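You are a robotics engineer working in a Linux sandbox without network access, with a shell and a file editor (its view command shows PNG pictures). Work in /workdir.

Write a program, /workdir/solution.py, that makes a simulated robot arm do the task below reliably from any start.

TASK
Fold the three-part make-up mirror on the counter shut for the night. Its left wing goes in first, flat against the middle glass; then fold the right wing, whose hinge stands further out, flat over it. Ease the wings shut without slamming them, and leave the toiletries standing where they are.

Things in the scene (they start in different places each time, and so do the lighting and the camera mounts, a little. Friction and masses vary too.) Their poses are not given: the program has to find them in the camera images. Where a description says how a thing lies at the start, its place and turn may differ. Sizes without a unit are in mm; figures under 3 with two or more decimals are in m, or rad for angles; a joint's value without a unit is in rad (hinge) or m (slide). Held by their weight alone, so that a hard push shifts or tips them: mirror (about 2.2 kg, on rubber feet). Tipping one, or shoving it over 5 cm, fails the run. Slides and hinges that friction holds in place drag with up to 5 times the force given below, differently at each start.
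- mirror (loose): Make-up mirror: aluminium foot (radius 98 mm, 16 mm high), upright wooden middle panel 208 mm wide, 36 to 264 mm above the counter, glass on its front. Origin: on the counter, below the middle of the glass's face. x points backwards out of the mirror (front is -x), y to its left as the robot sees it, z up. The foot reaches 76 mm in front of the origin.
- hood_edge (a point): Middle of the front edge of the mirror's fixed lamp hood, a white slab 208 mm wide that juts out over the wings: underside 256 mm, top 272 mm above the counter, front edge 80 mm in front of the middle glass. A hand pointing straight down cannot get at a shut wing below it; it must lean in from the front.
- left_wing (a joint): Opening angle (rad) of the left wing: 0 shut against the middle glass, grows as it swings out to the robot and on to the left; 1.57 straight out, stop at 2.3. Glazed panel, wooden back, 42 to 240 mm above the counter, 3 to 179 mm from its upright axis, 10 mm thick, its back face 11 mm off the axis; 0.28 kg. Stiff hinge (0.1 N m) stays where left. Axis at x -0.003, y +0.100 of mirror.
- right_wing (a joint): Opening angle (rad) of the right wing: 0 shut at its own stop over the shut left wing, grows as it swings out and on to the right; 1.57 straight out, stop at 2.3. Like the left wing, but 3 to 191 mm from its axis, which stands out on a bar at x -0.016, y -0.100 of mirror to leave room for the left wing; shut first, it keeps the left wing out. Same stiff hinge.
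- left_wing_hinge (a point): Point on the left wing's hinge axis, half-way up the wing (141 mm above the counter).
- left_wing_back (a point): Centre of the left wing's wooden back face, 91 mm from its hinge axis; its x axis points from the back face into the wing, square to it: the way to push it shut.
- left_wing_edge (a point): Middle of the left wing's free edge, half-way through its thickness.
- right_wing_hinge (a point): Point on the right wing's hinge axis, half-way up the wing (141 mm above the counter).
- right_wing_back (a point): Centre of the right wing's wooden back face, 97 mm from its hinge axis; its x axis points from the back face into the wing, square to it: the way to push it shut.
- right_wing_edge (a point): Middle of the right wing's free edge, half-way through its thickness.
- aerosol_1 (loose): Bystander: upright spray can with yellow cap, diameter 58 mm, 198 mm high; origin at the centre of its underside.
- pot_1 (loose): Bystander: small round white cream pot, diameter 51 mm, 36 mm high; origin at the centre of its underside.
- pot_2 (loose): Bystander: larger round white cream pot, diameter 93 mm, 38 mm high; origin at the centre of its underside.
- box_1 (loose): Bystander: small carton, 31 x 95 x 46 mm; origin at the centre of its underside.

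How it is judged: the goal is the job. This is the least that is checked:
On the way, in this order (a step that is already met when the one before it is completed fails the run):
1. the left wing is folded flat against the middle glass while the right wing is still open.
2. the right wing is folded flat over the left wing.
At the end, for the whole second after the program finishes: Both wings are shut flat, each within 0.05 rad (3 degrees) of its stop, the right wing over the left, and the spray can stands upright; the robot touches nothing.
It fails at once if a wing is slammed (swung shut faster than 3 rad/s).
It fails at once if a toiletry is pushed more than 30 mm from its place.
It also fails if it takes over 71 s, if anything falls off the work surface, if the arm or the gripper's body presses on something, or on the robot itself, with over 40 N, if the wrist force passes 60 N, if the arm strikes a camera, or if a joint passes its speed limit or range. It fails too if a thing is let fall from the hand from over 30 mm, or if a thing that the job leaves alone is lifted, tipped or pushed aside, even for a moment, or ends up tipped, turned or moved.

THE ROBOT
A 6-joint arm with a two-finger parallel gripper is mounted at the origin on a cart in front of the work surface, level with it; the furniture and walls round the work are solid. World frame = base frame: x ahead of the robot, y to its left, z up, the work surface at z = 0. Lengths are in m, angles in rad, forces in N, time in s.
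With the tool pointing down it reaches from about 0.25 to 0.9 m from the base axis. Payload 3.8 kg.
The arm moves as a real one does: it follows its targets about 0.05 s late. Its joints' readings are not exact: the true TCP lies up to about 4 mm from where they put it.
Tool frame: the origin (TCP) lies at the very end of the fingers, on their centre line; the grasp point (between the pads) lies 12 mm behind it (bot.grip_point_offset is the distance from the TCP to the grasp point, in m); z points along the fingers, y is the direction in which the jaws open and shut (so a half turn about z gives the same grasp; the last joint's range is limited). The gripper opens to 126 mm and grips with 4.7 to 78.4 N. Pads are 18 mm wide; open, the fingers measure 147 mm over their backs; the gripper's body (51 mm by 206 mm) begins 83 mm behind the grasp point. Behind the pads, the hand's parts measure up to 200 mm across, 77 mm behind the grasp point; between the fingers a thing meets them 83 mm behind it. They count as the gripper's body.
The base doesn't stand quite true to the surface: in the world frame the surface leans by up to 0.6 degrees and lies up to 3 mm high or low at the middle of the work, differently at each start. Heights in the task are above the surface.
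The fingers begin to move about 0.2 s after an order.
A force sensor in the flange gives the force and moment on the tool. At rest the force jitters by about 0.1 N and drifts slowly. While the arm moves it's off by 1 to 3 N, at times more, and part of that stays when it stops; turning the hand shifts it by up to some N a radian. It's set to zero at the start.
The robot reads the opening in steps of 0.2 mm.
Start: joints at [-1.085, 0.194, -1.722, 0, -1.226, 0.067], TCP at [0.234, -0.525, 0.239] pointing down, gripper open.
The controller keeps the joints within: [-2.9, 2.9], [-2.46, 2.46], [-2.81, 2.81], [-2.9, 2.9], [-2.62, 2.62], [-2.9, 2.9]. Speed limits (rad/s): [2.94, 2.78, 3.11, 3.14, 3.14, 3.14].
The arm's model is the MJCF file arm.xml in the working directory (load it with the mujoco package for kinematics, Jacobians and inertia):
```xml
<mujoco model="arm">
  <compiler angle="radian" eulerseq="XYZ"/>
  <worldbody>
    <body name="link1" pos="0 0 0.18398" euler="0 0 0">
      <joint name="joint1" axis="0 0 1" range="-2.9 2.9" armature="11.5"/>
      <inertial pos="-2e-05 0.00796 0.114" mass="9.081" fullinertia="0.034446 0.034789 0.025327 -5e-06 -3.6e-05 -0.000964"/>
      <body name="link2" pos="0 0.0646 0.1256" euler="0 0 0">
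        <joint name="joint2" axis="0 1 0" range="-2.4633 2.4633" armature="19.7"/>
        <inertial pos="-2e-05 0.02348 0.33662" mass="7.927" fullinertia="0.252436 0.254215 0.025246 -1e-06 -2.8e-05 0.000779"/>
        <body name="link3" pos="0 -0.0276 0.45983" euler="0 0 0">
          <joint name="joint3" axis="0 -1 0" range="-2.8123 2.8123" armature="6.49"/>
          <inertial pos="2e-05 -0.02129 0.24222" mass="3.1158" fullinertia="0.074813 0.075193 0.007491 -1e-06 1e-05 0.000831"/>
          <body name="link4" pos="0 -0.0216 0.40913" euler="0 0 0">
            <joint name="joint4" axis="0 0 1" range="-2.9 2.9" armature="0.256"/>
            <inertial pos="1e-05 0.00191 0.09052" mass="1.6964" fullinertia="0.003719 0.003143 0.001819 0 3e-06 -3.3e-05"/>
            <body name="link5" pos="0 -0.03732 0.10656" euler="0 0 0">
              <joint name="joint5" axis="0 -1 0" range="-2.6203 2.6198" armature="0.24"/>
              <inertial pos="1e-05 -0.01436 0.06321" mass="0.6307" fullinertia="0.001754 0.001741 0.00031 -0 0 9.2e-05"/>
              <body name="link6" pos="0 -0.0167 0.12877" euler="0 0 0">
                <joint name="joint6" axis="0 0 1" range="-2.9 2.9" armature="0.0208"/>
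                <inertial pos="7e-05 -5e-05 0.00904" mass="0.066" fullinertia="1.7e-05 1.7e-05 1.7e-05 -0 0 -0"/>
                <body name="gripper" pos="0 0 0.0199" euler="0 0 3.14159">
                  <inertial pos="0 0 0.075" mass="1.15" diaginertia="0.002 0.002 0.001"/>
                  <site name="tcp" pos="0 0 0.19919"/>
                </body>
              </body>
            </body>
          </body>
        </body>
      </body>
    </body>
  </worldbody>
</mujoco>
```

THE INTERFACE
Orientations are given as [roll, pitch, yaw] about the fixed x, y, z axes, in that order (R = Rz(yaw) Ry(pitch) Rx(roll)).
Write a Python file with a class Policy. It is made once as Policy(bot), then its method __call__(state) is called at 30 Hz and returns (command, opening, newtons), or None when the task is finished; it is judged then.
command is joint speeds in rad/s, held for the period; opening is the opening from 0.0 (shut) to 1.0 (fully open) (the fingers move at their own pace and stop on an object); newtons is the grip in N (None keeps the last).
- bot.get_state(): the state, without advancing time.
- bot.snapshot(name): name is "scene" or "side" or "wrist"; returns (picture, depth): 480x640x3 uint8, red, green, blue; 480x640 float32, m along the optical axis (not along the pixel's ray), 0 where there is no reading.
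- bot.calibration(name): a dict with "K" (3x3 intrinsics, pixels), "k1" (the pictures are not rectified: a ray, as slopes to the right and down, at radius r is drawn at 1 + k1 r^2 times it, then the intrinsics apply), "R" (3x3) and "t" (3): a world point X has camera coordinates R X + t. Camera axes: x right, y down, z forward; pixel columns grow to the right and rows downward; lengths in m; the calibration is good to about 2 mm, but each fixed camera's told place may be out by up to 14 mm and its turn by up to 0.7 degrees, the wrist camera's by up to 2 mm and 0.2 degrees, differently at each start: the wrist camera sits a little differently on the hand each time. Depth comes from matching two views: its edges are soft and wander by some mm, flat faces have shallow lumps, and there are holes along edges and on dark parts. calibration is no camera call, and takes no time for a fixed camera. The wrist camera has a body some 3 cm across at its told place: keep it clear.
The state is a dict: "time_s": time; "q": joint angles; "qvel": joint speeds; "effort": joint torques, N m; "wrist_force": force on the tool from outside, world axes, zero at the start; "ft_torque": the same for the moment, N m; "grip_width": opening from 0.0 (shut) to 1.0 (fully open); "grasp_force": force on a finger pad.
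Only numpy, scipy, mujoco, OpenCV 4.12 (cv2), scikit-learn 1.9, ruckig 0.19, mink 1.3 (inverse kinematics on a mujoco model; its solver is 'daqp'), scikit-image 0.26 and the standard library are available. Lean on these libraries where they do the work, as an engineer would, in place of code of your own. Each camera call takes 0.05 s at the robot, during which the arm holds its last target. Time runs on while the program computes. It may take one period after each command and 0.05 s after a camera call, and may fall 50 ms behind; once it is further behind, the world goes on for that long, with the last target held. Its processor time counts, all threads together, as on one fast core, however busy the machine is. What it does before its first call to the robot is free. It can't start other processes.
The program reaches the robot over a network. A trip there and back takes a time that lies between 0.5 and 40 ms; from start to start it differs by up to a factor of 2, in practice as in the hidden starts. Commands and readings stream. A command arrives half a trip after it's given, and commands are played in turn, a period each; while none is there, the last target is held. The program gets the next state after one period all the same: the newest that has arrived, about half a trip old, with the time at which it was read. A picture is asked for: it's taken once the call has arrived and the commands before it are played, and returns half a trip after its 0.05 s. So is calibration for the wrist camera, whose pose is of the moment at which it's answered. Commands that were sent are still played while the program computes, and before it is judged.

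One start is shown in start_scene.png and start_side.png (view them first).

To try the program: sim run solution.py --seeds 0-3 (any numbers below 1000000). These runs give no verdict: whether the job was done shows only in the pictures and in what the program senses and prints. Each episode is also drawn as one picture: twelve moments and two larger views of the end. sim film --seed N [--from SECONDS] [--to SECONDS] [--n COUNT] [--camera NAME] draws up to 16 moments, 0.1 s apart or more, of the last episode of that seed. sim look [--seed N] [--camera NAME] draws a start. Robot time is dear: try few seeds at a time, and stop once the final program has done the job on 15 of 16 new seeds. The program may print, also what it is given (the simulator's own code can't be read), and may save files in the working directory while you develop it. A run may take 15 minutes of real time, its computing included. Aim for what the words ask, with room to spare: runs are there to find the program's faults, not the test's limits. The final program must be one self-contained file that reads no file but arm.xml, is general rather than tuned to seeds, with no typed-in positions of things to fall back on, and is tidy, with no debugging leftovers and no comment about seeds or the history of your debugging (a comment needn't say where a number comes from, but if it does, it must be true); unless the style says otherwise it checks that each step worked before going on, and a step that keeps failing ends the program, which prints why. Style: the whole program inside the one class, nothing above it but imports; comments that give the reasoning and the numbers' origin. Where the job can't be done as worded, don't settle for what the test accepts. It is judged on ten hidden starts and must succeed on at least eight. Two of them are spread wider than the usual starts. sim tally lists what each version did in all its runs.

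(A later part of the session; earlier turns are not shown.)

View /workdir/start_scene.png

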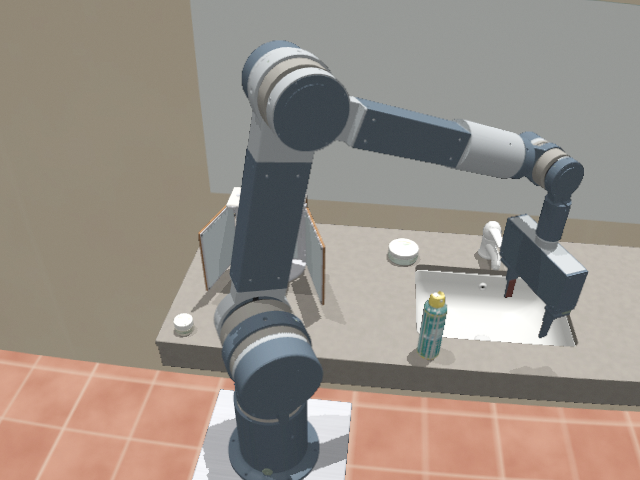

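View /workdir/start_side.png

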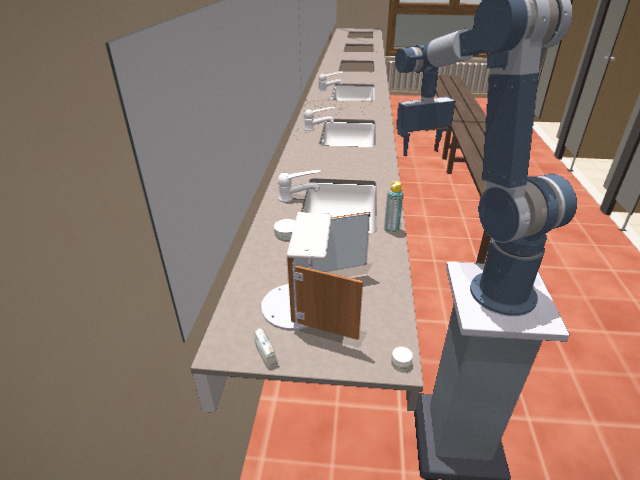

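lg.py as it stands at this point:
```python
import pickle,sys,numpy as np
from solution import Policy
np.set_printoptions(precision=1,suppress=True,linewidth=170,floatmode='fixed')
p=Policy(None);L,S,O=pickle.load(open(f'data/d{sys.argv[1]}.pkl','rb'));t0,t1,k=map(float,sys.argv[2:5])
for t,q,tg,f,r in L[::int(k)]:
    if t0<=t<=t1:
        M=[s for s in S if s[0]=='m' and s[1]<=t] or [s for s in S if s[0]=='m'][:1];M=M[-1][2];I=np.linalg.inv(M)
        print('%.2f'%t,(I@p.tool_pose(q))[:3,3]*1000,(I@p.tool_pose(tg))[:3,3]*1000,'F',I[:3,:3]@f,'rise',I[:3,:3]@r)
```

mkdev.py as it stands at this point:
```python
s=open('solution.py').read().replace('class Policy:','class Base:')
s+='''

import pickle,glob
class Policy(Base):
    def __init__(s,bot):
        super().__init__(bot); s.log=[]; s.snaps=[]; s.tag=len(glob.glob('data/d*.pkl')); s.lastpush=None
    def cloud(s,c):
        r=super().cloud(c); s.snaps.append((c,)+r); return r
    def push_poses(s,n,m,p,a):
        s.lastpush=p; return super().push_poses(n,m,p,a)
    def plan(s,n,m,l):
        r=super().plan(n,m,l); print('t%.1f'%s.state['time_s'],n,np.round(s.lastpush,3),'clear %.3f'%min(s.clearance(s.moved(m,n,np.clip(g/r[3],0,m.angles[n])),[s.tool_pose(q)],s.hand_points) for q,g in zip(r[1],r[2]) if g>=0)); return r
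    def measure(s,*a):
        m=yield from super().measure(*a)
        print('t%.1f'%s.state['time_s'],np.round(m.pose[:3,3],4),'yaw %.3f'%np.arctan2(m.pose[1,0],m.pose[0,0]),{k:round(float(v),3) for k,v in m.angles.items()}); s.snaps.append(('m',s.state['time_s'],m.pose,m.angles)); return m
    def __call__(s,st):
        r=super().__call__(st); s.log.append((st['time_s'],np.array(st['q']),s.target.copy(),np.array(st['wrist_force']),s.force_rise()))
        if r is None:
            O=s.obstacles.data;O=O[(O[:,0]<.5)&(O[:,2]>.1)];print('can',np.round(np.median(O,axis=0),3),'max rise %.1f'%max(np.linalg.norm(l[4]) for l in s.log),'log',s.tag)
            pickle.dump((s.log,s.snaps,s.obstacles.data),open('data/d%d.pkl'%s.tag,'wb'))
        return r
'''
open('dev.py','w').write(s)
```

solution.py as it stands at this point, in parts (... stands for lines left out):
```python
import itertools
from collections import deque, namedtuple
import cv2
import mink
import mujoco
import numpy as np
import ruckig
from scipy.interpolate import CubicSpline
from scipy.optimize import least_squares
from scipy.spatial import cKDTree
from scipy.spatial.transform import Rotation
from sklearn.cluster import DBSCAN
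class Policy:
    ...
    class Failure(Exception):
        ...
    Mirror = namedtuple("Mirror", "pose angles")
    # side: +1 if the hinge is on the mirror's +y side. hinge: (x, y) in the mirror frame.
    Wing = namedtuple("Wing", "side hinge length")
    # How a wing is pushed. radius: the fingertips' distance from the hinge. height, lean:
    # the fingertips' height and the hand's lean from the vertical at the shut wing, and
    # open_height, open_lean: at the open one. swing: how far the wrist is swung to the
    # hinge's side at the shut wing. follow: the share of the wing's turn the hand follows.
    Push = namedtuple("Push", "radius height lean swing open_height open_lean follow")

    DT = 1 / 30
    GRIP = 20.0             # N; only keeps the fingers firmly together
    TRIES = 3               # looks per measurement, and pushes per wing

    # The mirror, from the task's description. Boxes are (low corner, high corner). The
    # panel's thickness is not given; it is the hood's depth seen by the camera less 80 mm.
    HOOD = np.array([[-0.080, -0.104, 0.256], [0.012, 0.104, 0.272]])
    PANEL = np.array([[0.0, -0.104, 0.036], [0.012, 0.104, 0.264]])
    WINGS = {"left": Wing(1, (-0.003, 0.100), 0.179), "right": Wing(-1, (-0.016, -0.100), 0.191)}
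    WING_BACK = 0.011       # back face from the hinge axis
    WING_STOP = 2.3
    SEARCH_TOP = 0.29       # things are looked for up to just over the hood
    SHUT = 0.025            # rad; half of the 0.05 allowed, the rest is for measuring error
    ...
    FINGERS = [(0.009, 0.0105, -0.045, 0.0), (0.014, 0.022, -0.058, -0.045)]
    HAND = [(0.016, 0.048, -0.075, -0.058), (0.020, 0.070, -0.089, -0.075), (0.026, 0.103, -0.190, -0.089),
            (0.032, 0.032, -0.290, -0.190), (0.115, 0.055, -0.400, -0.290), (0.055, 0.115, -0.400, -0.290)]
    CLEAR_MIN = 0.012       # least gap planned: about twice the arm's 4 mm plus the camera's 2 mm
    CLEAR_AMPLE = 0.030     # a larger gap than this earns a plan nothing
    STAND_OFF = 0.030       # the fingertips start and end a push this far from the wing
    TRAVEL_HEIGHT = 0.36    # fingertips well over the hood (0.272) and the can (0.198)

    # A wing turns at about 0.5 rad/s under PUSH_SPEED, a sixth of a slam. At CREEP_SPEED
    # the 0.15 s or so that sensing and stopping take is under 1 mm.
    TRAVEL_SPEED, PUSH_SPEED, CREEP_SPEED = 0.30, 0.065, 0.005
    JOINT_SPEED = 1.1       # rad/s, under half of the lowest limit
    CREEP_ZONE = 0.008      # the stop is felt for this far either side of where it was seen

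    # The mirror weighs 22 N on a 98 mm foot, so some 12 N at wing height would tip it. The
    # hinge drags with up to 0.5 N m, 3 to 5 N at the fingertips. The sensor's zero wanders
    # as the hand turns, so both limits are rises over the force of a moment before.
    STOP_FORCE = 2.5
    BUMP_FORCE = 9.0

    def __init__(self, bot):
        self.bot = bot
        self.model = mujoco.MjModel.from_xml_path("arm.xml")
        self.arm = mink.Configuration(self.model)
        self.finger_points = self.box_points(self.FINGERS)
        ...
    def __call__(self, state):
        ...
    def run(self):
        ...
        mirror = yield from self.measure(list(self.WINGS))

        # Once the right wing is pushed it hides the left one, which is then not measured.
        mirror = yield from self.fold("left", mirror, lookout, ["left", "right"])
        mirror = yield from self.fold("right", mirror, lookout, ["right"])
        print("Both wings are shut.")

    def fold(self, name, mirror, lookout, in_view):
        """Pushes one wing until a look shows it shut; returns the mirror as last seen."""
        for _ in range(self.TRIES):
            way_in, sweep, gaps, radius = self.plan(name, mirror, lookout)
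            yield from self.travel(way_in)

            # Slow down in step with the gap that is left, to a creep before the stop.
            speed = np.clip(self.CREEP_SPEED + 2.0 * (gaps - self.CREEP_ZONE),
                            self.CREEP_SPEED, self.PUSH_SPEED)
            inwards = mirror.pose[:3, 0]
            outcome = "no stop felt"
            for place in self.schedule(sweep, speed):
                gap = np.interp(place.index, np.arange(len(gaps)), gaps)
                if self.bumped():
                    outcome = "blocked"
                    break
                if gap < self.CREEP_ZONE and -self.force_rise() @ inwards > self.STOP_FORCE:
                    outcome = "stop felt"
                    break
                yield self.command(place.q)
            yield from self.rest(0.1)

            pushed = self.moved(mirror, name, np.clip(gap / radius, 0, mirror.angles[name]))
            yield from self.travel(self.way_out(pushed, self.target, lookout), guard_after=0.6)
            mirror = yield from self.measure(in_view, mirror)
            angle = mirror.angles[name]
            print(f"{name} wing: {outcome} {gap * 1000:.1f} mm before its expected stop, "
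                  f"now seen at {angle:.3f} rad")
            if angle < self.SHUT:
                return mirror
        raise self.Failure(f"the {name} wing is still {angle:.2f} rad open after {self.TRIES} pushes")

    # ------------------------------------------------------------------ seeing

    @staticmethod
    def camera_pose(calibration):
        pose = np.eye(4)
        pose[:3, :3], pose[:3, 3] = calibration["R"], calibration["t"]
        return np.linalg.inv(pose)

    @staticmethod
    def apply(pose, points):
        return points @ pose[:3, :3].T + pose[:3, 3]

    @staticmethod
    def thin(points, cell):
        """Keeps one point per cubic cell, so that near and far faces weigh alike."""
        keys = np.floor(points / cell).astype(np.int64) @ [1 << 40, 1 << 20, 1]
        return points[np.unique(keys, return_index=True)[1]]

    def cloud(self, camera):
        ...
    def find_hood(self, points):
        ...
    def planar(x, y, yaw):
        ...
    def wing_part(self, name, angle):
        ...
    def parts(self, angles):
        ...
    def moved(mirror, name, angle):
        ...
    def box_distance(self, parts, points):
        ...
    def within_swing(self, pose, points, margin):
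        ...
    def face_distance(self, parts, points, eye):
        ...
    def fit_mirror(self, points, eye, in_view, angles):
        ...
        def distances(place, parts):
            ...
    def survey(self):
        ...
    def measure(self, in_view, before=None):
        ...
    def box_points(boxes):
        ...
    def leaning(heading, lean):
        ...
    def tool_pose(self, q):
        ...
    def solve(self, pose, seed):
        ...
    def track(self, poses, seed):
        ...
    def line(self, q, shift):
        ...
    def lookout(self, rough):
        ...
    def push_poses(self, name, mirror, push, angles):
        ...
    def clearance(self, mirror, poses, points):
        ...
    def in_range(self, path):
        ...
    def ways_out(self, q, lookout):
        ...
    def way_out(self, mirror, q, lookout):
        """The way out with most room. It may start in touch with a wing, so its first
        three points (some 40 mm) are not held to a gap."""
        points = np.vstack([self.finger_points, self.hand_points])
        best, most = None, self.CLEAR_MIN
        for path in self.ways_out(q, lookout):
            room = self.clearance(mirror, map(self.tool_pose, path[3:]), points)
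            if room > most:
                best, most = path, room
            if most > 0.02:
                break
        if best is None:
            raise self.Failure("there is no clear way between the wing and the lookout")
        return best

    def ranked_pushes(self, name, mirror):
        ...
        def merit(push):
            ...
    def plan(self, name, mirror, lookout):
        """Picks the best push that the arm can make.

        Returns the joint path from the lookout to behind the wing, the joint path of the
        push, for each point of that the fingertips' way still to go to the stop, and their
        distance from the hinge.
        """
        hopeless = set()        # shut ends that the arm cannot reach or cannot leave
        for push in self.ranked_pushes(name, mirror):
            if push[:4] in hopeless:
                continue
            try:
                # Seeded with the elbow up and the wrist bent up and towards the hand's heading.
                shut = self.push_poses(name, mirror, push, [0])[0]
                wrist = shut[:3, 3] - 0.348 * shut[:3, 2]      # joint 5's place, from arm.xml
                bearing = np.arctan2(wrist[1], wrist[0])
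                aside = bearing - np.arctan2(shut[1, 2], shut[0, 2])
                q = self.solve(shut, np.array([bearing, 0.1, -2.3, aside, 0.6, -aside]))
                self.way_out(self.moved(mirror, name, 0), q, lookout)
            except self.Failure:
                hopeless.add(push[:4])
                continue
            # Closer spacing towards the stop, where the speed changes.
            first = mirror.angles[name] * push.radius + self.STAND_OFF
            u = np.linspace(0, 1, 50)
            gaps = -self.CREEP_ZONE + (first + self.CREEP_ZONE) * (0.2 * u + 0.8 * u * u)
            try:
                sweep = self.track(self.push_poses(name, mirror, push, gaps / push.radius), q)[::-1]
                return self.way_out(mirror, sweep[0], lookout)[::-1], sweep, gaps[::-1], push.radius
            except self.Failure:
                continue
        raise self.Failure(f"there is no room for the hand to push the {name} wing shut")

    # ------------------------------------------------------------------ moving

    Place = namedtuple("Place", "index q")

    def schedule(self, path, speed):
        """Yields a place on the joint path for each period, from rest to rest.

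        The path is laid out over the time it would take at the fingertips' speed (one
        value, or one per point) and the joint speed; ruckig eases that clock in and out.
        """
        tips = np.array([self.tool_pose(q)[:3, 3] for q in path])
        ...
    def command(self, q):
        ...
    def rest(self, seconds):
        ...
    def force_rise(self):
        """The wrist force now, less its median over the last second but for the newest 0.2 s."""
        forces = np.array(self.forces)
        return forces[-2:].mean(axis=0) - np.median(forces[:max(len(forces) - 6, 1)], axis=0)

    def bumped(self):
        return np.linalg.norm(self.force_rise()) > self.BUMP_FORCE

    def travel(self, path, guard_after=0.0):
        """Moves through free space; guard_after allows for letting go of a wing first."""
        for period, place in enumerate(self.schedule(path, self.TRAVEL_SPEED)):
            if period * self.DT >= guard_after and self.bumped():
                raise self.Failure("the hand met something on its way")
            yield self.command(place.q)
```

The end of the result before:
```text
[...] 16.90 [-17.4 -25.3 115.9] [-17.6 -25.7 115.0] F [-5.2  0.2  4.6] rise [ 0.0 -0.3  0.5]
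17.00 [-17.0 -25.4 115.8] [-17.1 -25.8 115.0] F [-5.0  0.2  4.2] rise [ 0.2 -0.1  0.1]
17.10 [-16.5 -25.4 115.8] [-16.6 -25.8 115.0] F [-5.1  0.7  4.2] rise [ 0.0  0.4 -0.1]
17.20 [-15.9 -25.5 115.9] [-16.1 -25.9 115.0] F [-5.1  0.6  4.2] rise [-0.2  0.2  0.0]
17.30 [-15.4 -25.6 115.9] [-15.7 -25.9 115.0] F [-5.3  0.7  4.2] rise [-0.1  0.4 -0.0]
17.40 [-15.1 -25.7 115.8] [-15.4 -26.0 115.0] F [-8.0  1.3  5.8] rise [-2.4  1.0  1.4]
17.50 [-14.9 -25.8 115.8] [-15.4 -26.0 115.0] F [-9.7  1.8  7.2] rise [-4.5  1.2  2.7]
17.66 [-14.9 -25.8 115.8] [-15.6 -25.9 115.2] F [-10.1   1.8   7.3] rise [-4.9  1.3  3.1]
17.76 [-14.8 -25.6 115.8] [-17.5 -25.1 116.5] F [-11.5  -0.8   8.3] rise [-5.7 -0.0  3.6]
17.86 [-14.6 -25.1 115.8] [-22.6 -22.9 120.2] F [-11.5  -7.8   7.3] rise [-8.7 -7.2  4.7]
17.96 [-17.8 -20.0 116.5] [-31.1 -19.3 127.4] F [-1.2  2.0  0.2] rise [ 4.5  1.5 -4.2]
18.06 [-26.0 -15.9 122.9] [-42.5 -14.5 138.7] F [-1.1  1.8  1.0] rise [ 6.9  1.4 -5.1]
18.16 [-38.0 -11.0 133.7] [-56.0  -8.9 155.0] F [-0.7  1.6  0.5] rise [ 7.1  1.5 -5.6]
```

```bash
cd /workdir; python - <<'E'
s=open('solution.py').read()
a=s.index("    def fold(");b=s.index("    # ------------------------------------------------------------------ seeing")
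s=s[:a]+'''    def fold(self, name, mirror, lookout, in_view):
        """Pushes one wing until a look shows it shut; returns the mirror as last seen."""
        for _ in range(self.TRIES):
            plan = self.plan(name, mirror, lookout)
            yield from self.travel(plan.way_in)
            outcome, gap = yield from self.push(plan, mirror.angles[name], mirror.pose[:3, 0])

            # The pads grip the wood, so they leave it slowly and square to its face.
            angle = np.clip(gap / plan.radius, 0, mirror.angles[name])
            inwards = (mirror.pose @ self.wing_part(name, angle)[0])[:3, 0]
            for place in self.schedule(self.line(self.target, -self.RELEASE * inwards), self.RELEASE_SPEED):
                yield self.command(place.q)
            self.forces.clear()
            yield from self.travel(self.way_out(self.moved(mirror, name, angle), self.target, lookout))

            mirror = yield from self.measure(in_view, mirror)
            angle = mirror.angles[name]
            print(f"{name} wing: {outcome} at {gap * 1000:.1f} mm to go; now seen at {angle:.3f} rad")
            if angle < self.SHUT:
                return mirror
        raise self.Failure(f"the {name} wing is still {angle:.2f} rad open after {self.TRIES} pushes")

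    def push(self, plan, start_angle, inwards):
        """Follows the sweep until the stop is felt; returns how it ended and the gap left."""
        # Slow down in step with the gap that is left, to a creep before the stop.
        speed = np.clip(self.CREEP_SPEED + 2.0 * (plan.gaps - self.CREEP_ZONE),
                        self.CREEP_SPEED, self.PUSH_SPEED)
        # A wing that is nearly shut is first touched just where its stop is felt for. The
        # hinge's drag then has to be allowed for, counting from the force before the touch.
        nearly_shut = start_angle * plan.radius < self.FEEL_ZONE + self.STAND_OFF
        untouched = self.forces[-1]
        for place in self.schedule(plan.sweep, speed):
            gap = np.interp(place.index, np.arange(len(plan.gaps)), plan.gaps)
            if nearly_shut:
                resistance = (untouched - self.forces[-1]) @ inwards - self.HINGE_DRAG / plan.radius
            else:
                resistance = -self.force_rise() @ inwards
            if gap < self.FEEL_ZONE and resistance > self.STOP_FORCE:
                return "stop felt", gap
            if self.bumped():
                return "blocked", gap
            yield self.command(place.q)
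        return "no stop felt", gap

'''+s[b:]
s=s.replace('''    CREEP_ZONE = 0.008      # the stop is felt for this far either side of where it was seen
''','''    RELEASE, RELEASE_SPEED = 0.012, 0.02
    # Counted from where the camera puts the stop: it is felt for from FEEL_ZONE before
    # that, crept up on from CREEP_ZONE before, and given up on at OVERRUN beyond.
    FEEL_ZONE, CREEP_ZONE, OVERRUN = 0.015, 0.005, 0.014
''').replace("0.30, 0.065, 0.005","0.30, 0.065, 0.004")
s=s.replace("gaps = -self.CREEP_ZONE + (first + self.CREEP_ZONE) *","gaps = -self.OVERRUN + (first + self.OVERRUN) *")
s=s.replace("    STOP_FORCE = 2.5\n","    HINGE_DRAG = 0.5\n    STOP_FORCE = 2.0\n")
s=s.replace('''return self.way_out(mirror, sweep[0], lookout)[::-1], sweep, gaps[::-1], push.radius''','''way_in = self.way_out(mirror, sweep[0], lookout)[::-1]
                return self.Plan(way_in, sweep, gaps[::-1], push.radius)''')
a=s.index('''        """Picks the best push''');b=s.index("        hopeless = set()")
s=s[:a]+'''        """The Plan for the best push that the arm can make."""\n'''+s[b:]
s=s.replace('''    Place = namedtuple("Place", "index q")

''','')
s=s.replace('''open_lean follow")
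''','''open_lean follow")
    # way_in: joint path from the lookout to behind the wing. sweep: joint path of the push.
    # gaps: the fingertips' way still to go to the stop, for each point of the sweep.
    Plan = namedtuple("Plan", "way_in sweep gaps radius")
    # A moment on a joint path: its fractional index and its joint angles.
    Place = namedtuple("Place", "index q")
''')
a=s.index("    def travel(")
s=s[:a]+'''    def travel(self, path):
        """Moves through what should be free space."""
        for place in self.schedule(path, self.TRAVEL_SPEED):
            yield self.command(place.q)
            if self.bumped():
                raise self.Failure("the hand met something on its way")
'''
s=s.replace("first\n        three points (some 40 mm) are not held to a gap.","first\n        three points are not held to a gap.")
open('solution.py','w').write(s)
E
sed -i 's/s.force_rise()))/s.force_rise() if s.forces else np.zeros(3)))/' mkdev.py
python mkdev.py; sim run dev.py --seeds 2
```

```text
seed 2: ran (40.72 s, 3.12 s of it while the program computed)
  peaks (forces smoothed over 0.04 s; joint_speed as a share of its limit): {'wrist_N': 10.73, 'joint_speed': 0.41}
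  printed:
    t4.7 [ 0.6545 -0.0532 -0.0021] yaw -0.254 {'left': 1.61, 'right': 1.872}
    t4.7 left [0.125 0.115 1.012 0.4   0.19  0.785 0.8  ] clear 0.027
    t21.4 [ 0.6553 -0.0538 -0.0021] yaw -0.264 {'left': -0.013, 'right': 1.883}
    left wing: stop felt at -7.8 mm to go; now seen at -0.013 rad
    t21.4 right [0.15  0.14  1.134 0.    0.16  1.012 0.85 ] clear 0.030
    t39.1 [ 0.6559 -0.0533 -0.0022] yaw -0.241 {'left': -0.013, 'right': -0.009}
    right wing: stop felt at -2.5 mm to go; now seen at -0.009 rad
    Both wings are shut.
    can [0.341 0.314 0.148] max rise 11.2 log 1
seed 2 drawn, picture: /workdir/pics/film_6_2.png
1 run
```

View /workdir/pics/film_6_2.png

```bash
cd /workdir; python lg.py 1 16.5 19 2;echo; python lg.py 1 26 37 4
```

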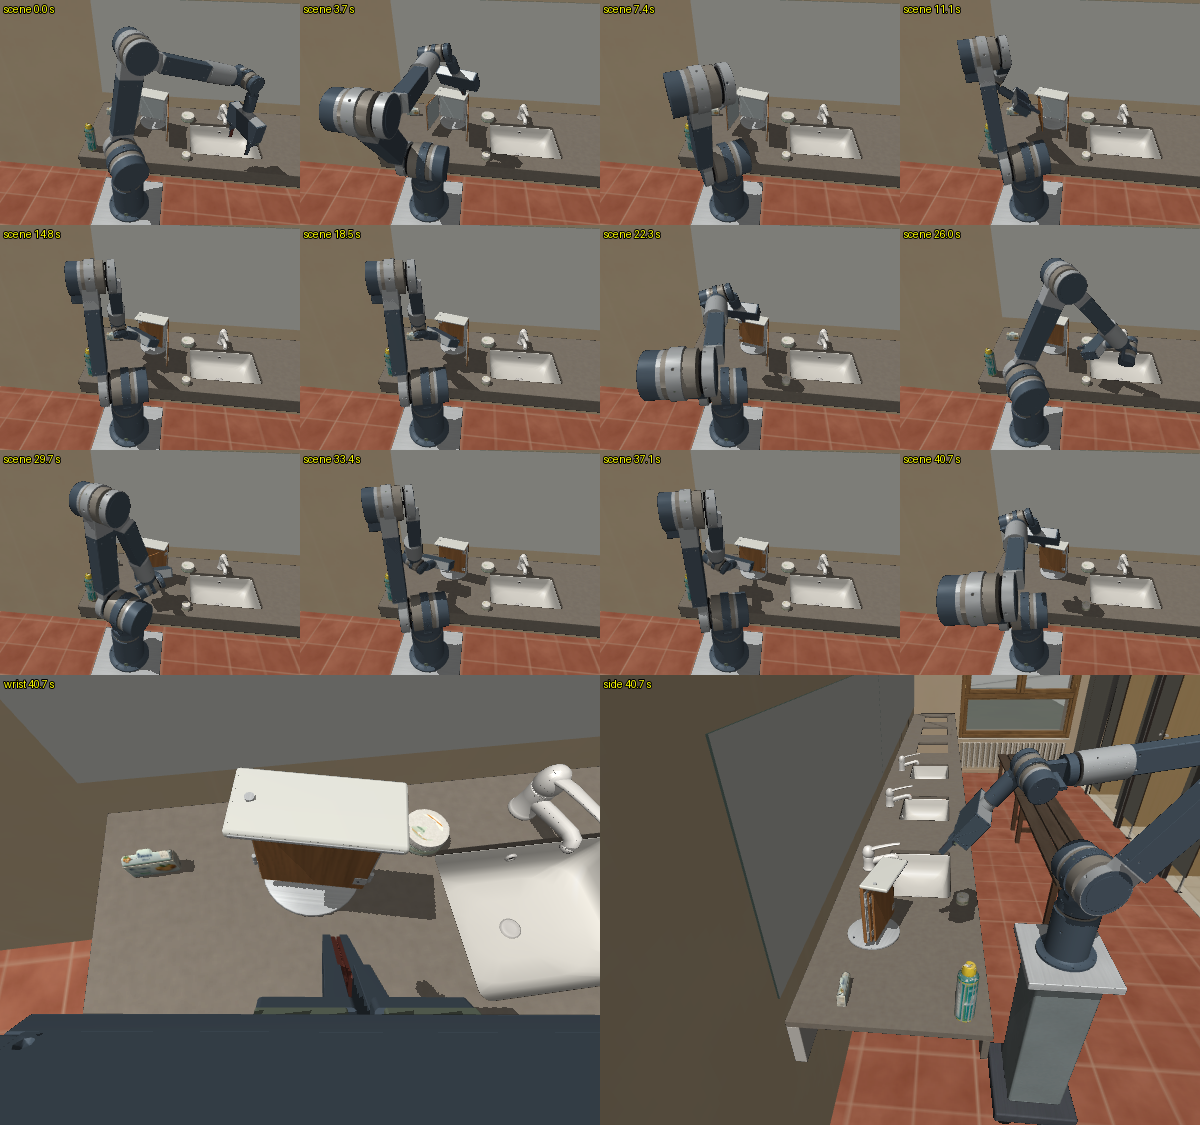

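```text
16.55 [-18.2 -25.2 115.8] [-18.5 -25.6 115.0] F [-4.9  0.8  4.5] rise [0.4 0.2 0.2]
16.62 [-18.0 -25.3 115.9] [-18.2 -25.6 115.0] F [-5.5  0.9  4.3] rise [ 0.0  0.3 -0.0]
16.68 [-17.7 -25.3 115.8] [-17.9 -25.7 115.0] F [-5.3  0.8  4.2] rise [ 0.1  0.2 -0.1]
16.75 [-17.4 -25.3 115.8] [-17.7 -25.7 115.0] F [-5.2  0.8  4.5] rise [0.2 0.2 0.0]
16.82 [-17.2 -25.4 115.9] [-17.4 -25.7 115.0] F [-5.2  0.7  4.5] rise [ 0.1  0.0 -0.1]
16.88 [-16.9 -25.4 115.9] [-17.1 -25.8 115.0] F [-5.2  0.7  4.6] rise [0.2 0.1 0.0]
16.95 [-16.6 -25.4 115.8] [-16.9 -25.8 115.0] F [-5.0  0.8  4.4] rise [ 0.3  0.1 -0.1]
17.02 [-16.4 -25.4 115.9] [-16.6 -25.8 115.0] F [-4.9  1.0  4.4] rise [ 0.2  0.3 -0.2]
17.08 [-16.1 -25.5 115.8] [-16.4 -25.9 115.0] F [-5.2  1.3  4.5] rise [ 0.0  0.4 -0.1]
17.15 [-15.9 -25.5 115.8] [-16.1 -25.9 115.0] F [-5.3  1.2  4.3] rise [-0.0  0.5 -0.2]
17.22 [-15.6 -25.5 115.8] [-15.8 -25.9 115.0] F [-5.2  1.2  4.4] rise [-0.2  0.3 -0.2]
17.28 [-15.3 -25.6 115.9] [-15.6 -26.0 115.0] F [-5.6  1.1  4.6] rise [-0.2  0.4 -0.1]
17.35 [-15.1 -25.6 115.8] [-15.3 -26.0 115.0] F [-7.3  1.9  5.8] rise [-1.8  0.9  1.0]
17.42 [-14.9 -25.7 115.8] [-15.3 -26.0 115.0] F [-9.2  2.3  7.0] rise [-3.7  1.3  2.2]
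17.48 [-14.8 -25.7 115.8] [-15.4 -26.0 115.0] F [-10.3   2.6   7.6] rise [-5.0  1.7  3.0]
17.55 [-14.8 -25.7 115.8] [-15.5 -26.0 115.0] F [-10.4   2.5   7.6] rise [-5.2  1.5  3.3]
17.62 [-14.8 -25.7 115.8] [-15.8 -26.0 115.0] F [-10.4   2.4   7.7] rise [-5.2  1.4  3.3]
17.68 [-14.8 -25.7 115.8] [-16.3 -26.0 115.0] F [-10.4   2.5   7.5] rise [-5.0  1.3  3.1]
17.75 [-14.8 -25.7 115.8] [-16.9 -26.0 115.0] F [-10.4   2.5   7.6] rise [-5.0  1.3  3.2]
17.82 [-14.9 -25.7 115.8] [-17.7 -26.0 115.0] F [-10.0   2.4   7.6] rise [-4.8  1.2  3.1]
17.88 [-14.8 -25.7 115.8] [-18.7 -26.0 115.0] F [-10.3   2.4   7.6] rise [-4.2  1.0  2.8]
17.95 [-14.8 -25.7 115.8] [-19.8 -26.0 115.0] F [-10.4   2.3   7.7] rise [-2.5  0.3  1.8]
18.02 [-14.9 -25.8 115.8] [-20.9 -26.0 115.0] F [-9.4  2.6  8.3] rise [-0.3  0.2  0.8]
18.08 [-15.5 -26.1 115.2] [-22.1 -26.0 115.0] F [-3.1  2.9  2.7] rise [ 5.6  0.8 -3.2]
18.15 [-17.1 -26.9 113.9] [-23.2 -26.0 115.0] F [-1.2  1.7  0.8] rise [ 8.9 -0.3 -6.5]
18.22 [-19.4 -27.2 112.9] [-24.3 -26.0 115.0] F [-1.3  1.9  1.3] rise [ 9.0 -0.6 -6.3]
18.28 [-21.6 -26.7 112.6] [-25.2 -26.0 115.0] F [-1.6  2.1  1.3] rise [ 8.7 -0.3 -6.2]
18.35 [-23.2 -26.1 113.3] [-26.0 -26.0 115.0] F [-1.4  1.9  1.2] rise [ 8.9 -0.1 -6.7]
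18.42 [-24.1 -25.8 114.5] [-26.5 -26.0 115.0] F [-1.9  1.7  1.2] rise [ 8.6 -0.7 -6.3]
18.48 [-24.8 -25.3 115.3] [-26.9 -26.0 115.0] F [-1.7  2.1  1.1] rise [ 8.5 -0.2 -6.5]
18.55 [-25.3 -25.1 115.8] [-27.2 -26.0 115.0] F [-1.9  2.2  0.8] rise [ 8.2 -0.1 -6.8]
18.62 [-25.7 -25.0 116.0] [-27.3 -26.0 115.0] F [-2.0  1.8  1.0] rise [ 5.6 -1.0 -5.7]
18.68 [-26.0 -25.1 116.0] [-27.3 -26.0 115.0] F [-1.5  1.9  0.9] rise [ 1.0 -0.7 -1.1]
18.75 [-26.1 -25.1 116.0] [-27.3 -26.0 115.0] F [-1.6  1.8  0.9] rise [ 0.3 -0.4 -0.5]
18.82 [-26.1 -25.2 116.1] [-27.4 -26.0 115.1] F [-1.5  2.0  1.0] rise [0.0 0.0 0.0]
18.88 [-26.1 -25.2 116.1] [-27.9 -25.7 115.4] F [-1.6  2.0  1.0] rise [-0.0 -0.0 -0.0]
18.95 [-26.4 -25.4 116.1] [-29.4 -25.1 116.5] F [-1.3  2.5  0.8] rise [ 0.1  0.3 -0.2]

26.09 [-137.1 -207.7  166.7] [-136.8 -196.2  163.2] F [-3.8  0.1  1.4] rise [-0.0 -1.7  0.5]
26.23 [-136.6 -199.1  161.8] [-136.7 -192.2  160.6] F [-4.3  0.9  0.8] rise [ 0.1 -1.2 -0.2]
26.36 [-136.5 -194.7  160.4] [-136.7 -191.4  160.0] F [-3.9  0.7  0.9] rise [ 0.0 -0.4 -0.1]
26.49 [-137.1 -192.8  160.7] [-136.7 -191.3  160.0] F [-4.4  0.3  1.1] rise [-0.2 -0.3  0.0]
26.62 [-137.1 -192.6  160.8] [-137.1 -190.8  160.0] F [-4.1  0.1  1.2] rise [-0.0 -0.4  0.2]
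26.76 [-137.2 -192.4  160.8] [-138.6 -188.8  160.0] F [-3.5 -0.4  1.5] rise [ 0.2 -0.7  0.3]
26.89 [-139.9 -188.1  158.5] [-141.3 -184.9  160.0] F [-3.5 -0.1  1.0] rise [ 0.2 -0.6 -0.1]
27.02 [-142.7 -180.9  158.7] [-145.1 -179.0  160.0] F [-3.9  0.4  0.3] rise [-0.2  0.4 -0.6]
27.16 [-146.7 -174.9  159.7] [-149.3 -171.8  160.0] F [-3.5  0.7  1.2] rise [ 0.3  0.5 -0.1]
27.29 [-151.1 -167.5  159.9] [-153.2 -164.0  160.0] F [-4.2  0.5  0.7] rise [-0.1  0.5 -0.1]
27.43 [-154.6 -160.0  159.9] [-156.6 -156.1  160.0] F [-3.5 -1.6  1.0] rise [ 0.7 -1.8 -0.1]
27.56 [-157.7 -152.2  160.0] [-159.6 -147.9  160.0] F [-2.3 -1.9  0.5] rise [ 1.7 -1.9 -0.4]
27.69 [-160.5 -144.1  160.0] [-162.1 -139.6  160.0] F [-1.7 -1.0  0.5] rise [ 2.0 -1.4 -0.3]
27.82 [-162.9 -136.0  160.1] [-164.1 -131.2  160.0] F [-1.8 -1.5  0.1] rise [ 2.3 -1.4 -0.4]
27.96 [-164.8 -128.9  160.1] [-165.6 -122.7  160.0] F [-1.3 -0.7  0.2] rise [ 1.8  0.3 -0.5]
28.09 [-166.2 -122.5  160.2] [-166.6 -114.1  159.9] F [-1.7 -1.2  0.6] rise [ 0.8 -0.2 -0.2]
28.23 [-167.1 -114.3  160.1] [-167.2 -105.4  159.6] F [-1.2 -1.5  1.3] rise [ 0.4 -0.2  0.5]
28.36 [-167.5 -105.6  160.0] [-167.2  -96.8  159.2] F [-2.4 -1.4  2.2] rise [-0.7 -0.4  1.6]
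28.49 [-167.4  -96.9  159.7] [-166.8  -88.1  158.6] F [-3.5 -0.6  2.7] rise [-1.3  0.5  2.0]
28.62 [-166.8  -88.2  159.3] [-165.9  -79.5  157.9] F [-3.9 -1.0  3.6] rise [-2.2  0.1  2.9]
28.76 [-165.8  -79.6  158.6] [-164.4  -71.0  157.1] F [-4.6 -0.6  3.5] rise [-2.4  0.6  2.8]
28.89 [-164.2  -71.1  157.7] [-162.5  -62.6  156.1] F [-5.2 -0.3  3.6] rise [-2.7  0.8  2.1]
29.02 [-162.1  -62.9  156.8] [-160.2  -54.3  155.1] F [-5.3 -0.8  3.7] rise [-2.5  0.6  1.6]
29.16 [-159.6  -54.8  155.9] [-157.3  -46.2  154.0] F [-5.3 -0.3  4.0] rise [-1.7  0.6  0.3]
29.29 [-156.6  -46.8  154.7] [-154.0  -38.3  152.8] F [-5.9 -0.6  3.9] rise [-1.8  0.2  0.6]
29.43 [-153.2  -39.0  153.6] [-150.2  -30.6  151.6] F [-5.1 -0.2  3.7] rise [-0.5  0.6  0.2]
29.56 [-149.2  -31.5  152.4] [-146.2  -23.2  150.3] F [-5.6  0.5  4.4] rise [-0.5  1.2  0.2]
29.69 [-145.2  -24.0  151.3] [-142.1  -16.7  149.2] F [-5.6  0.3  3.8] rise [-0.5  0.6  0.0]
29.82 [-141.0  -17.4  150.3] [-138.0  -10.8  148.2] F [-6.0  0.4  3.3] rise [-0.6  0.7 -0.5]
29.96 [-136.8  -11.5  149.7] [-133.7   -5.3  147.2] F [-7.0  0.3  3.3] rise [-1.3  0.3 -0.8]
30.09 [-133.4   -6.1  149.6] [-129.2   -0.0  146.2] F [-5.0 -0.2  3.3] rise [ 0.2  0.4 -0.6]
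30.23 [-131.1   -1.4  148.2] [-124.5    5.1  145.3] F [-5.5  0.1  3.8] rise [ 0.5 -0.3 -0.4]
30.36 [-126.3    3.7  147.4] [-119.2   10.2  144.4] F [-6.5  1.0  3.8] rise [-0.6  0.8  0.1]
30.49 [-121.0    8.5  146.4] [-113.4   15.4  143.5] F [-6.7  1.3  3.5] rise [-1.3  1.0 -0.4]
30.62 [-115.0   13.4  145.5] [-106.8   20.7  142.6] F [-7.1  1.9  3.4] rise [-1.0  1.6 -0.3]
30.76 [-108.2   18.7  144.7] [-99.7  25.6 141.8] F [-6.5  2.5  3.2] rise [-0.6  2.0 -0.2]
30.89 [-101.0   23.7  143.6] [-92.4  30.2 141.2] F [-6.4  1.6  3.6] rise [-0.2  0.8  0.4]
31.02 [-93.9  28.1 142.1] [-84.8  34.3 140.7] F [-6.1  1.0  3.7] rise [ 0.5 -0.3  0.4]
31.16 [-86.8  32.3 140.5] [-77.0  38.0 140.3] F [-5.5  1.5  3.6] rise [ 0.8 -0.2  0.1]
31.29 [-78.8  36.2 140.2] [-68.9  41.3 140.1] F [-6.1  2.6  3.4] rise [ 0.5  1.3 -0.2]
31.43 [-70.8  39.7 140.0] [-61.7  43.8 140.0] F [-6.3  3.5  3.4] rise [ 0.2  1.9 -0.2]
31.56 [-63.5  42.6 140.1] [-56.1  45.4 140.0] F [-6.4  3.9  2.0] rise [ 0.1  2.2 -1.3]
31.69 [-58.0  43.9 140.2] [-51.7  46.6 140.0] F [-6.6  4.1  1.0] rise [-0.2  2.1 -1.8]
31.82 [-52.2  45.7 140.4] [-48.2  47.3 140.0] F [-5.5  3.5 -0.2] rise [ 0.5  1.2 -3.6]
31.96 [-47.8  47.0 140.3] [-45.5  47.9 140.0] F [-5.7  2.6 -0.4] rise [ 0.5 -0.4 -3.3]
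32.09 [-44.9  47.8 140.4] [-43.3  48.3 140.0] F [-5.4  1.4 -0.3] rise [ 0.5 -1.6 -2.5]
32.23 [-42.7  48.3 140.4] [-41.6  48.6 140.0] F [-5.3  1.3 -0.6] rise [ 0.8 -2.0 -2.6]
32.36 [-41.0  48.7 140.5] [-40.3  48.8 140.0] F [-5.1  1.3 -1.3] rise [ 0.8 -2.1 -1.1]
32.49 [-39.7  49.0 140.7] [-39.3  49.0 140.0] F [-5.5  0.7 -1.3] rise [ 0.3 -2.1 -1.1]
32.62 [-38.6  49.4 140.9] [-38.4  49.1 140.0] F [-5.4 -0.1 -1.2] rise [ 0.1 -2.2 -0.9]
32.76 [-37.7  49.7 141.1] [-37.7  49.2 140.0] F [-5.4  0.1 -0.8] rise [-0.1 -1.2 -0.2]
32.89 [-37.1  50.0 141.2] [-37.1  49.3 140.0] F [-5.4 -0.0 -0.8] rise [ 0.0 -1.3  0.2]
33.02 [-36.4  50.2 141.3] [-36.6  49.3 140.0] F [-5.4 -0.2 -0.4] rise [ 0.1 -1.1  0.5]
33.16 [-35.9  50.4 141.4] [-36.1  49.4 140.0] F [-5.1 -0.6 -0.5] rise [ 0.0 -0.9  0.5]
33.29 [-35.4  50.6 141.5] [-35.6  49.5 140.0] F [-5.1 -0.4 -0.3] rise [ 0.1 -0.7  0.7]
33.42 [-34.9  50.9 141.5] [-35.1  49.5 140.0] F [-5.1 -0.3 -0.4] rise [ 0.1 -0.3  0.5]
33.56 [-34.5  51.1 141.6] [-34.6  49.6 140.0] F [-5.1 -0.3 -0.2] rise [-0.0 -0.3  0.4]
33.69 [-33.9  51.1 141.7] [-34.1  49.6 140.0] F [-5.5  0.7  0.1] rise [-0.1  0.7  0.6]
33.83 [-33.2  50.9 141.5] [-33.6  49.7 140.0] F [-5.5  3.2  1.3] rise [-0.4  3.2  1.7]
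33.96 [-32.6  50.8 141.5] [-33.1  49.8 140.0] F [-5.7  4.0  1.6] rise [-0.6  4.3  1.8]
34.09 [-32.0  50.7 141.4] [-32.5  49.8 140.0] F [-5.5  4.8  2.2] rise [-0.4  5.1  2.3]
34.23 [-31.6  50.5 141.3] [-32.0  49.9 140.0] F [-5.7  4.7  2.3] rise [-0.4  4.8  2.4]
34.36 [-31.1  50.4 141.1] [-31.4  49.9 140.0] F [-5.7  4.5  2.7] rise [-0.1  2.5  1.4]
34.49 [-30.6  50.3 141.0] [-30.9  50.0 140.0] F [-5.5  4.7  2.7] rise [0.2 0.8 1.2]
34.62 [-30.2  50.3 141.0] [-30.4  50.0 140.0] F [-5.6  4.5  2.8] rise [0.0 0.2 0.7]
34.76 [-29.7  50.2 140.9] [-29.8  50.1 140.0] F [-5.7  4.4  2.6] rise [ 0.1 -0.1  0.5]
34.89 [-29.2  50.2 140.8] [-29.3  50.1 140.0] F [-5.6  4.2  2.9] rise [ 0.0 -0.3  0.4]
35.02 [-28.8  50.1 140.7] [-28.8  50.2 140.0] F [-6.0  4.3  2.7] rise [-0.4 -0.1  0.4]
35.16 [-28.4  50.2 140.7] [-28.7  50.2 140.0] F [-11.2   5.3   5.9] rise [-5.1  0.9  2.8]
35.29 [-28.4  50.1 140.6] [-29.0  50.2 140.0] F [-11.8   5.5   6.4] rise [-6.0  1.0  3.6]
35.42 [-28.4  50.1 140.6] [-29.9  50.2 140.0] F [-11.6   5.6   6.3] rise [-5.9  1.1  3.5]
35.56 [-28.4  50.2 140.6] [-31.6  50.2 140.0] F [-11.5   5.3   6.4] rise [-5.8  0.9  3.3]
35.69 [-28.4  50.1 140.6] [-33.7  50.2 140.0] F [-11.4   5.5   6.2] rise [-2.3  0.3  1.4]
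35.83 [-29.6  48.9 139.4] [-36.0  50.2 140.0] F [-1.9  1.8  1.8] rise [ 9.0 -3.1 -4.4]
35.96 [-34.4  48.4 137.0] [-38.1  50.2 140.0] F [-2.8  1.9  0.4] rise [ 8.9 -3.6 -5.6]
36.09 [-37.5  49.4 138.8] [-39.6  50.2 140.0] F [-3.1  2.3  0.9] rise [ 8.4 -3.3 -5.3]
36.23 [-39.1  50.5 140.3] [-40.4  50.2 140.0] F [-2.8  2.0  1.0] rise [ 8.6 -3.4 -5.1]
36.36 [-39.9  50.8 140.7] [-40.6  50.2 140.0] F [-2.8  1.9  1.1] rise [ 3.0 -2.3 -3.0]
36.49 [-40.1  50.7 140.7] [-40.7  50.2 140.0] F [-3.0  2.0  1.0] rise [0.0 0.0 0.0]
36.62 [-40.1  50.7 140.7] [-42.1  50.2 140.7] F [-2.8  1.9  0.9] rise [ 0.2  0.0 -0.0]
36.76 [-42.0  49.9 142.6] [-48.8  50.2 144.1] F [-1.9  2.2  1.5] rise [0.7 0.1 0.2]
36.89 [-51.5  53.2 144.9] [-62.5  50.2 152.6] F [-2.0  1.9  0.5] rise [ 0.8  0.3 -0.6]
```

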